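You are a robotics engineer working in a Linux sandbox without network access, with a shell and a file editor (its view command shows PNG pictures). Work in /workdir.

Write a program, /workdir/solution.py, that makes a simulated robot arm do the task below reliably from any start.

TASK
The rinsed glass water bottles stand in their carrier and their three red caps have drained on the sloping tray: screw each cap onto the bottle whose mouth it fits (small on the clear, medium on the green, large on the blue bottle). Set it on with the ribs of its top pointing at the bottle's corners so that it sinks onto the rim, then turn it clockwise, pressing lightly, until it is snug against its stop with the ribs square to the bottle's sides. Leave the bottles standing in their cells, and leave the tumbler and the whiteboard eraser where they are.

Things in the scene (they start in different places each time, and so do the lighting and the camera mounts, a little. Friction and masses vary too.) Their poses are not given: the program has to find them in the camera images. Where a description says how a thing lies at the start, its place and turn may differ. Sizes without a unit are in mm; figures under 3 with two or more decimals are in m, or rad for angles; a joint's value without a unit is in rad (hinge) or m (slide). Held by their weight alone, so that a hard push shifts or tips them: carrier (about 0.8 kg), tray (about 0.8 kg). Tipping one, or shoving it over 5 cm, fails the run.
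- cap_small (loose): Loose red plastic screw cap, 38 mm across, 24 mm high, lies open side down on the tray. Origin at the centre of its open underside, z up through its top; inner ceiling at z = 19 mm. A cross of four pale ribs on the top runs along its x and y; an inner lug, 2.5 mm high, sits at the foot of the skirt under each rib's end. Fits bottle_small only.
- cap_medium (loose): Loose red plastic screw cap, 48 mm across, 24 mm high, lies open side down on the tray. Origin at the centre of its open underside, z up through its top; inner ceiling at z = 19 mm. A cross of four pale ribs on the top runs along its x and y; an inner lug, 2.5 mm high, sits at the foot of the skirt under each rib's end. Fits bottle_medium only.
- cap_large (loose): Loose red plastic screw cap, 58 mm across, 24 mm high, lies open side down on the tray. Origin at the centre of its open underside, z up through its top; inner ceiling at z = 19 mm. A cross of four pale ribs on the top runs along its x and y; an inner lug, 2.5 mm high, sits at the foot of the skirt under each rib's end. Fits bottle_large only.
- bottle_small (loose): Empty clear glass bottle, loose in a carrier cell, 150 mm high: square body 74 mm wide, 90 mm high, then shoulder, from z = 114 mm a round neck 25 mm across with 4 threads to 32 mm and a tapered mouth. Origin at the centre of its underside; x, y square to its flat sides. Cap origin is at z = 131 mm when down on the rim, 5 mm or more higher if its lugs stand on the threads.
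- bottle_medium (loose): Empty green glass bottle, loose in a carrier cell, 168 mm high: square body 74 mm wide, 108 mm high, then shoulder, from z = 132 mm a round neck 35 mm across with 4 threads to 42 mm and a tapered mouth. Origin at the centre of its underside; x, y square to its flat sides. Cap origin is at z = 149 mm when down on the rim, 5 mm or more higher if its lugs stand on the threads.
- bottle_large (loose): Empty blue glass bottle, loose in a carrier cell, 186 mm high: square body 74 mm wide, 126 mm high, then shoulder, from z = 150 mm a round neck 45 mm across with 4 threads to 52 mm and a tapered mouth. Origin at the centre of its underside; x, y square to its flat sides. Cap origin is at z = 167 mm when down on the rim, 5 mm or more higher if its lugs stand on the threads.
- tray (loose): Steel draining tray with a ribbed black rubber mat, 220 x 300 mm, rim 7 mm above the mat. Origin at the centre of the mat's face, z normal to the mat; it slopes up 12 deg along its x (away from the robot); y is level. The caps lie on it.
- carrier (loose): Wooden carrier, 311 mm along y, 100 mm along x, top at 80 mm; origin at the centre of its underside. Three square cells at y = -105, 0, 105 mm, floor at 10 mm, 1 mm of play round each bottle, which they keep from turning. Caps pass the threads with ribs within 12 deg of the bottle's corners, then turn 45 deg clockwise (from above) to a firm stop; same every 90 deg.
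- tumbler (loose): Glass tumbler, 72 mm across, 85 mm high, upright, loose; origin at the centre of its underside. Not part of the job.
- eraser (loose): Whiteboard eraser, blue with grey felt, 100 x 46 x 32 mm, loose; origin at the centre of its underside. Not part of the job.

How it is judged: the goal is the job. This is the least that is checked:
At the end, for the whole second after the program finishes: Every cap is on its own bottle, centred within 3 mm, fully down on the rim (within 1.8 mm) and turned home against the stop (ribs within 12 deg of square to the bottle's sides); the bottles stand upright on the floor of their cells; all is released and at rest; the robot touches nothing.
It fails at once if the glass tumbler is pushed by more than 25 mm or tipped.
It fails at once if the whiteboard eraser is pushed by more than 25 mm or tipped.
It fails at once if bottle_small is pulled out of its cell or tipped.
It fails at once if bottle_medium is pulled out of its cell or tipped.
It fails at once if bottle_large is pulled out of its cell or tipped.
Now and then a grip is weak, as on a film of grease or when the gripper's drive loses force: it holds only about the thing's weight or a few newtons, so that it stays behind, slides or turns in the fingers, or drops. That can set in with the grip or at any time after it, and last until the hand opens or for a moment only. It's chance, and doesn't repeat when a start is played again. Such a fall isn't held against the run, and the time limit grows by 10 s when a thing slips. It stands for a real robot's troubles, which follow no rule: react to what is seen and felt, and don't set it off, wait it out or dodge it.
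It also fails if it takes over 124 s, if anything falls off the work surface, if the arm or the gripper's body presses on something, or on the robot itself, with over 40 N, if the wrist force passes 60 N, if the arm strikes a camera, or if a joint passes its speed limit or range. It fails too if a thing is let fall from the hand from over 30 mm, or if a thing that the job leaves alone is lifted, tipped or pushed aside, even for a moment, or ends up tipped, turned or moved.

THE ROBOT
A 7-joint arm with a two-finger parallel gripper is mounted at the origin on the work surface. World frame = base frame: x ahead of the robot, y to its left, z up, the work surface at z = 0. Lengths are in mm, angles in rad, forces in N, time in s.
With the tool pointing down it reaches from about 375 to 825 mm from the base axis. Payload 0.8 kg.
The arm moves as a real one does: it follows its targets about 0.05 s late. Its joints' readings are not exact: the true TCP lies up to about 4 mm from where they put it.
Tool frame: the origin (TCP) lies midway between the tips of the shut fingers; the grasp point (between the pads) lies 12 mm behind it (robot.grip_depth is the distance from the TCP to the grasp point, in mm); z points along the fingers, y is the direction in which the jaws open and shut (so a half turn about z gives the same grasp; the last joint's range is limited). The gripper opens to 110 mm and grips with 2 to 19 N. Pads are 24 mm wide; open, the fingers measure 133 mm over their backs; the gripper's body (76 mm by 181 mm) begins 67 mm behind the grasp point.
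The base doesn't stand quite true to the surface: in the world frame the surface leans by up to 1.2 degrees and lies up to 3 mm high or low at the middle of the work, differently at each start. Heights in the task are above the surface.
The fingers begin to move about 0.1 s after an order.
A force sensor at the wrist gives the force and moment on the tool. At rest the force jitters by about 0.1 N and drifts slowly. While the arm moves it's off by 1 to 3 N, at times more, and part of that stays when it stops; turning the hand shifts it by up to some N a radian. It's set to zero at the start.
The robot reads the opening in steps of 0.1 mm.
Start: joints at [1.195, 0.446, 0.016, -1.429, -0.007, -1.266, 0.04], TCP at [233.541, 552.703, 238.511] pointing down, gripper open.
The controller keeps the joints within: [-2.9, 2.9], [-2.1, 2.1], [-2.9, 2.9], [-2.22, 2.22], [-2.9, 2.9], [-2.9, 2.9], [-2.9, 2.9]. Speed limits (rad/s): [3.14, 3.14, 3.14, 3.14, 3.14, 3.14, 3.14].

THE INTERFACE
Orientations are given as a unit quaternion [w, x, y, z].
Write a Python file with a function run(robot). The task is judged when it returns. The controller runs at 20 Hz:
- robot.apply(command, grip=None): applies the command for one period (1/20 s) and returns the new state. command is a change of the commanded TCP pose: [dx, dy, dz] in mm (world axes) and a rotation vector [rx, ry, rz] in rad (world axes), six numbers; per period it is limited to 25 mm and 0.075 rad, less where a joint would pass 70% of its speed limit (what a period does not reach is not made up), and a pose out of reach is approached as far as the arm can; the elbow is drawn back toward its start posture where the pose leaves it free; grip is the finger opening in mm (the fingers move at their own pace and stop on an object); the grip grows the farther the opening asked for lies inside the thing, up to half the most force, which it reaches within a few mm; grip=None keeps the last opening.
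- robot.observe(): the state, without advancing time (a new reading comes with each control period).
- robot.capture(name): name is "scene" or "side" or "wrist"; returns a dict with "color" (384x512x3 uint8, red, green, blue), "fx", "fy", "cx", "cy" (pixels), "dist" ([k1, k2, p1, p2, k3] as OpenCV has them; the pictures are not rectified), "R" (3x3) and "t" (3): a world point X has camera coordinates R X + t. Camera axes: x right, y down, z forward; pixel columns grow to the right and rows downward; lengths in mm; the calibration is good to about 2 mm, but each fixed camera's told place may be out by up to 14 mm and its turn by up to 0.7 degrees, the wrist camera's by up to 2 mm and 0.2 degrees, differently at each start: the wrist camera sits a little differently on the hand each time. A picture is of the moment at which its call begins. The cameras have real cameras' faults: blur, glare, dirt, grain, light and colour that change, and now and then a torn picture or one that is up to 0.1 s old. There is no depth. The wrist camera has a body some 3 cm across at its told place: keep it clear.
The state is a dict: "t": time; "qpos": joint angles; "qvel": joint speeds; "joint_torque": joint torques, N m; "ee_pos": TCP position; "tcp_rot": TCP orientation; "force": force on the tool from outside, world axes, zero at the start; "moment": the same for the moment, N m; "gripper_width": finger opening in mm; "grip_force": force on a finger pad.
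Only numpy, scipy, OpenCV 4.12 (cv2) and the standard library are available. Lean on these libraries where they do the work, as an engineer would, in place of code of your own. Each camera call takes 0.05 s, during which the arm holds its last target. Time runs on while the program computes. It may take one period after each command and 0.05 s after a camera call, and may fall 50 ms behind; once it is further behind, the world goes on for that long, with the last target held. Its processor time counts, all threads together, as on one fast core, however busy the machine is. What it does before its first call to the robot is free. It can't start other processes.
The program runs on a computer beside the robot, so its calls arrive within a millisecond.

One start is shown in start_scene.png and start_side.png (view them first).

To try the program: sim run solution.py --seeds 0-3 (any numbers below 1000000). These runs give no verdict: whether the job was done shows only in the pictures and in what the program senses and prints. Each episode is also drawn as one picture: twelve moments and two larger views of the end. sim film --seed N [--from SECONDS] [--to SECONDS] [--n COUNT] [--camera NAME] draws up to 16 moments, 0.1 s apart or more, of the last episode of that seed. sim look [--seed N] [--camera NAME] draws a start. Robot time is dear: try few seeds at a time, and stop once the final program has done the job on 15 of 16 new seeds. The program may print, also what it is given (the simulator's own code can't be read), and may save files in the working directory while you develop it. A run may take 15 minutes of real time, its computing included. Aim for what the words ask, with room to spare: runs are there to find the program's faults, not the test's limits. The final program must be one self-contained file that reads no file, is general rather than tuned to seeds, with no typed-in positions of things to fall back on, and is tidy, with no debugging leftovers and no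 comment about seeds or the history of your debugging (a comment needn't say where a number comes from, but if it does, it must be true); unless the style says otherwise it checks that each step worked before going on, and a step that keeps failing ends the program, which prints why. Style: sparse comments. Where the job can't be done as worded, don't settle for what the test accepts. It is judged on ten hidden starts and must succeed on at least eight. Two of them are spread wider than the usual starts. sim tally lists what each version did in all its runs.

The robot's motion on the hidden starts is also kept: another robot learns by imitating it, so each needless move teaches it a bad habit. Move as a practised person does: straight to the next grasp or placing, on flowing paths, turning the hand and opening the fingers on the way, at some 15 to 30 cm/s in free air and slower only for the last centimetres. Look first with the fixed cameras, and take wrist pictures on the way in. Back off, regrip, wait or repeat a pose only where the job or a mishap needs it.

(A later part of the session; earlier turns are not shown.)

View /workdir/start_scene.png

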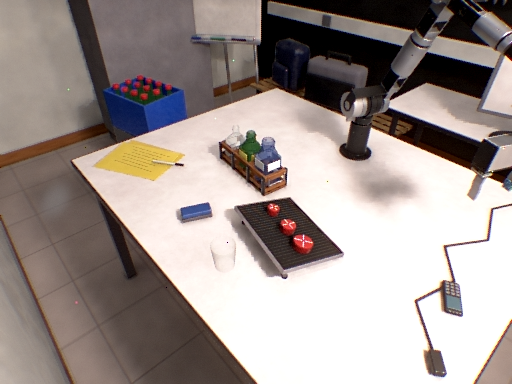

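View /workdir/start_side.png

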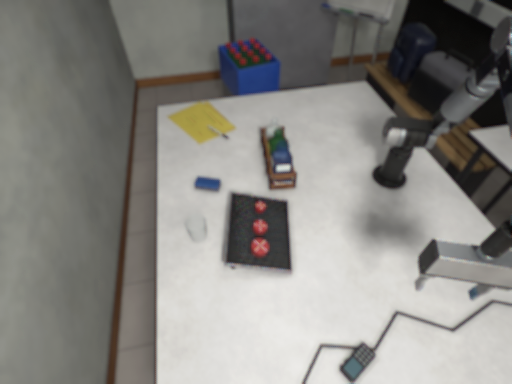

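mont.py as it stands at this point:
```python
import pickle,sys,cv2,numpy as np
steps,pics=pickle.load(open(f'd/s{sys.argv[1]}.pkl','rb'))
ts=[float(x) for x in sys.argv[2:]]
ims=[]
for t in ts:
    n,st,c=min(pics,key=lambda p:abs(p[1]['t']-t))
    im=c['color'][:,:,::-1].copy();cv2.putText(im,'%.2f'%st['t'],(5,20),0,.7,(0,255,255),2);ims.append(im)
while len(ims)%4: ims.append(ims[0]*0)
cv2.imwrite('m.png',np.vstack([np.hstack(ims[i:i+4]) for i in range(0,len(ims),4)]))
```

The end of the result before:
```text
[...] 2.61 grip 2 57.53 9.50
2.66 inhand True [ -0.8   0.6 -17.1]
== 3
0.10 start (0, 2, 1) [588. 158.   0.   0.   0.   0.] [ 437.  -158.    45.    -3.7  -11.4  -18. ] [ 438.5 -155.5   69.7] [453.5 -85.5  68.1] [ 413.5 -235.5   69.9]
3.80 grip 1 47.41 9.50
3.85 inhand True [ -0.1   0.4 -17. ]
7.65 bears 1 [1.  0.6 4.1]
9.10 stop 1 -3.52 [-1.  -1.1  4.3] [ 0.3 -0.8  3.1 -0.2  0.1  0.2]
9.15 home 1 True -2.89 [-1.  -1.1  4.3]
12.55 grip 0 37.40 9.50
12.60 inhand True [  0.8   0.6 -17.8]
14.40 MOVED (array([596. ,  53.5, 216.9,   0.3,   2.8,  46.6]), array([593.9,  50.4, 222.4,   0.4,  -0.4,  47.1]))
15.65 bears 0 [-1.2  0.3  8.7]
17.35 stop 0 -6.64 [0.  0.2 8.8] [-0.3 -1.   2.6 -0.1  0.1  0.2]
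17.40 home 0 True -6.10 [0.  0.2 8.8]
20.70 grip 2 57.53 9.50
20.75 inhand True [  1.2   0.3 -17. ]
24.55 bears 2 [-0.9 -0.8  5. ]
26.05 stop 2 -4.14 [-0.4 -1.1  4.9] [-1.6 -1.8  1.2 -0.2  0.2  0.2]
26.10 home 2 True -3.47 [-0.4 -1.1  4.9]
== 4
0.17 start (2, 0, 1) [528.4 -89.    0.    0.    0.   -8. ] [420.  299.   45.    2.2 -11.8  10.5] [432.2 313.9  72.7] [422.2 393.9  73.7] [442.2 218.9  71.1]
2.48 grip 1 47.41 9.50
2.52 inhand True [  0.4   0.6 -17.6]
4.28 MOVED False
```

```bash
cd /workdir; tail -n 22 d/s1.txt | cut -c1-230; echo; tail -n 22 d/s2.txt| cut -c1-230; echo; tail -n 12 d/s4.txt| cut -c1-230; echo;  grep -E 'held|carrier|MOVED' d/s3.txt | cut -c1-230; python3 mont.py 1 5.9 15.1 21 22; cp m.png a.png; python3 mont.py 2 4 5 6 6.8; cp m.png b.png;  python3 mont.py 4 3 3.6 4.0 4.2; python3 -c "
import cv2,numpy as np
cv2.imwrite('m.png',np.vstack([cv2.imread(f) for f in ('a.png','b.png','m.png')]))"
```

View /workdir/m.png

```text
17.76 turn -0.64 [0.3 0.  3.2] [   0.7    0.5    2.5  -49.  -197.5   12. ] 9.50
17.81 turn -1.27 [0.4 0.1 3.1] [   0.7    0.2    1.7  -93.6 -181.     4.8] 9.50
17.86 turn -1.90 [0.6 0.2 3.1] [   1.8    0.4    1.9  -65.6 -235.7   37.7] 9.50
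17.91 turn -2.53 [0.8 0.2 3.1] [   1.3    0.5    0.5  -66.8 -297.5   91.7] 9.50
17.96 turn -3.16 [1.1 0.2 3.1] [   1.7    0.2    0.1  -92.7 -373.8  178.8] 9.50
17.96 stop 2 -3.16 [1.1 0.2 3.1] [ 1.7  0.2  0.1 -0.1 -0.4  0.2]
18.01 held 0.19 0.20 9.50
18.01 home 2 True -2.50 [1.1 0.2 3.1]
19.91 sight 1 None [ 461.8 -126.9   70.8   -2.5  -11.7  -12. ]
20.16 spot 1 [ 439.3 -197.7   66. ] 24.24 4.03
20.16 sight 1 None [ 445.9 -176.6   70.8   -2.5  -11.7  -12. ]
20.41 sight 1 None [ 445.9 -176.6   70.8   -2.5  -11.7  -12. ]
20.66 spot 1 [ 434.6 -190.3   64.7] 10.18 85.43
20.66 sight 1 None [ 445.9 -176.6   70.8   -2.5  -11.7  -12. ]
20.86 spot 1 [ 439.1 -197.    66. ] 16.48 25.93
20.86 sight 1 None [ 445.9 -176.6   70.8   -2.5  -11.7  -12. ]
21.06 spot 1 [ 439.5 -198.1   66.1] 17.53 19.46
21.06 sight 1 None [ 445.9 -176.6   70.8   -2.5  -11.7  -12. ]
21.26 spot 1 [ 439.4 -198.1   66.1] 17.52 19.49
21.26 sight 1 None [ 445.9 -176.6   70.8   -2.5  -11.7  -12. ]
21.46 spot 1 [ 439.4 -198.1   66.1] 17.41 20.12
21.46 sight 1 None [ 445.9 -176.6   70.8   -2.5  -11.7  -12. ]

1.16 sight 2 [503.2 404.7  73.5   3.8 -11.5  46.9] [508.1 399.5  68.1   3.1 -11.6  15. ]
1.41 sight 2 [505.1 401.7  68.8   3.  -11.5  47.7] [506.2 402.6  70.8   3.2 -11.6  46.8]
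1.66 sight 2 [504.8 403.1  73.2   3.9 -11.   47. ] [505.3 402.4  70.1   3.2 -11.6  47.3]
1.86 sight 2 [504.8 402.3  69.2   2.8 -10.7  48.1] [505.4 402.5  71.1   3.2 -11.5  47.2]
2.06 sight 2 [504.7 402.6  67.9   2.7 -10.7  48. ] [505.  402.4  70.6   3.  -11.3  47.7]
2.61 grip 2 57.53 9.50
2.66 inhand True [ -0.8   0.6 -17.1]
3.01 held 0.04 0.01 9.50
4.31 held 0.18 0.13 9.50
4.31 carrier [502.6 -73.    0.    0.    0.   -8. ] [495.7 -75.8  -0.6   0.    0.1  -9.1] (array([517.2,  31. , 201. ]), array([512.9,  27.8, 200.4]))
4.56 held 0.22 0.14 9.50
4.56 carrier [502.6 -73.    0.    0.    0.   -8. ] [494.6 -84.6  -0.2  -0.   -0.1  -9.2] (array([517.2,  31. , 201. ]), array([511.1,  19.1, 200.8]))
4.76 held 0.26 0.12 9.50
4.76 carrier [502.6 -73.    0.    0.    0.   -8. ] [494.7 -85.8   1.4  -0.   -0.3  -9.6] (array([517.2,  31. , 201. ]), array([511.4,  17.8, 202.5]))
4.96 held 0.20 0.12 9.50
4.96 carrier [502.6 -73.    0.    0.    0.   -8. ] [493.9 -87.3   0.5   0.   -0.2  -9.1] (array([517.2,  31. , 201. ]), array([509.8,  16.3, 201.6]))
5.16 held 0.36 0.07 9.50
5.16 carrier [502.6 -73.    0.    0.    0.   -8. ] [493.9 -87.8   0.4   0.   -0.2  -9.1] (array([517.2,  31. , 201. ]), array([509.8,  15.8, 201.5]))
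5.36 held 0.19 0.11 9.50
5.36 carrier [502.6 -73.    0.    0.    0.   -8. ] [494.6 -83.5   0.1   0.   -0.2  -9.2] (array([517.2,  31. , 201. ]), array([510.6,  20.1, 201.2]))
5.56 held 0.18 0.13 9.50
5.56 carrier [502.6 -73.    0.    0.    0.   -8. ] [494.3 -83.8  -0.4   0.   -0.2  -9.3] (array([517.2,  31. , 201. ]), array([510.8,  19.6, 200.7]))

0.93 spot 1 [415.1 398.3  72.4] 24.94 0.43
0.93 sight 1 [414.5 400.4  71.9   1.8 -11.8   0.2] [413.2 402.5  72.6   2.1 -11.8   0.9]
1.18 spot 0 [427.9 320.7  72. ] 20.01 0.51
1.18 spot 1 [415.5 396.5  72.4] 24.90 0.41
1.18 sight 1 [415.7 398.9  73.2   2.3 -12.   -0.5] [413.7 401.7  72.6   2.1 -11.8   0.6]
1.43 sight 1 [416.6 397.8  72.4   2.5 -11.5  -0.2] [414.2 400.9  72.8   2.  -11.8   0.2]
1.68 sight 1 [416.9 397.3  70.7   2.2 -11.3   0.5] [414.8 400.1  72.7   2.  -11.7   0.1]
1.88 sight 1 [416.7 397.   66.9   1.9 -11.1   1.3] [416.2 398.4  71.8   2.1 -11.7   0.2]
2.48 grip 1 47.41 9.50
2.52 inhand True [  0.4   0.6 -17.6]
2.88 held 0.07 0.04 9.50
4.28 MOVED False

4.20 held 0.01 0.03 9.50
5.35 held 0.33 -0.01 9.50
5.35 carrier [594.8 160.7   0.5  -0.   -0.1   1.7] [595.4 161.4   1.1  -0.1  -0.6   1.8] (array([591.4, 265.7, 183.5]), array([590.1, 266.6, 183.9]))
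5.60 held 0.34 -0.06 9.50
5.60 carrier [594.8 161.1   0.6  -0.   -0.1   1.9] [594.8 161.6   0.7  -0.2   0.    2.1] (array([591.1, 266.1, 183.5]), array([591.1, 267.1, 183.4]))
5.85 held 0.35 0.01 9.50
5.85 carrier [595.4 161.9   1.6  -0.   -0.1   1.9] [596.4 162.    4.2  -0.2  -0.2   2.1] (array([591.7, 267. , 184.5]), array([591.8, 267.7, 186.8]))
6.10 held 0.40 -0.07 9.50
6.10 carrier [595.2 161.2   1.6   0.1  -0.1   2.2] [595.1 161.    2.1   0.6  -0.4   2.4] (array([590.8, 266. , 184.7]), array([589.5, 264. , 186.2]))
6.30 held 0.38 -0.02 9.50
6.30 carrier [595.  160.7   1.8   0.2  -0.2   2.3] [595.1 160.7   2.    0.7  -0.4   2.5] (array([590.1, 265. , 185.2]), array([589.1, 263.3, 186.3]))
6.50 held 0.44 -0.01 9.50
6.50 carrier [594.9 160.6   1.9   0.4  -0.2   2.4] [595.  160.8   1.7   0.8  -0.4   2.4] (array([589.9, 264.4, 185.5]), array([589.4, 263.1, 186.2]))
9.15 held 0.60 -0.21 9.50
12.95 held 0.04 -0.08 9.50
13.90 held 0.25 -0.42 9.50
13.90 carrier [594.9 160.8   1.6   0.4  -0.2   2.4] [594.1 160.1  -1.7   0.4  -0.3   2.5] (array([598.6,  54.8, 166. ]), array([597.8,  54. , 162.6]))
14.15 held 0.34 -0.49 9.50
14.15 carrier [595.1 160.6   1.8   0.4  -0.2   2.3] [597.4 161.    3.1   0.3  -0.3   1.3] (array([598.7,  54.7, 166.2]), array([598.9,  55.2, 167.6]))
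14.40 MOVED (array([596. ,  53.5, 216.9,   0.3,   2.8,  46.6]), array([593.9,  50.4, 222.4,   0.4,  -0.4,  47.1]))
14.40 carrier [595.1 160.6   1.4   0.4  -0.2   2.3] [595.2 160.5  -0.8   0.3  -0.3   2.1] (array([598.6,  54.6, 165.7]), array([598.2,  54.5, 163.6]))
14.60 held 0.07 -0.00 9.50
14.60 carrier [594.9 160.3   1.1   0.4  -0.2   2.3] [594.4 159.9  -0.9   0.5  -0.2   2.4] (array([598.5,  54.3, 165.4]), array([598.2,  53.7, 163.3]))
14.80 held 0.03 -0.02 9.50
14.80 carrier [594.8 160.2   0.8   0.4  -0.2   2.3] [594.3 159.9  -1.3   0.5  -0.2   2.4] (array([598.3,  54.1, 165. ]), array([598.2,  53.6, 162.9]))
17.40 held 0.09 0.41 9.50
21.10 held 0.09 0.02 9.50
22.35 held 0.39 -0.05 9.50
22.35 carrier [594.9 160.3   0.8   0.4  -0.2   2.3] [595.6 161.    1.6   0.4  -0.3   1.7] (array([594. , 158.9, 201.8]), array([594.6, 159.7, 202.6]))
22.60 held 0.36 -0.01 9.50
22.60 carrier [595.  160.3   0.9   0.4  -0.2   2.3] [596.1 160.5   1.9   0.3  -0.3   1.6] (array([594.1, 158.9, 201.9]), array([594.9, 159.6, 202.9]))
22.85 held 0.35 -0.03 9.50
22.85 carrier [595.  160.3   0.9   0.4  -0.3   2.3] [595.9 161.9   1.3   0.3  -0.4   2.1] (array([594.1, 158.9, 201.9]), array([594.4, 160.8, 202.3]))
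23.10 held 0.32 0.02 9.50
23.10 carrier [595.2 160.3   1.1   0.4  -0.3   2.3] [596.5 160.    3.3   0.3  -1.1   2.2] (array([594. , 158.9, 202.1]), array([592.5, 159.1, 204.3]))
23.30 held 0.34 0.04 9.50
23.30 carrier [595.2 160.    1.1   0.3  -0.4   2.3] [595.4 158.8   1.8  -0.   -0.9   2.5] (array([593.8, 158.8, 202.1]), array([592.4, 159. , 202.8]))
23.50 held 0.35 0.06 9.50
23.50 carrier [595.2 159.7   1.2   0.2  -0.5   2.3] [595.1 158.8   2.1  -0.1  -0.7   2.5] (array([593.5, 158.9, 202.2]), array([592.5, 159.2, 203.1]))
26.10 held 0.79 -0.24 9.50
```

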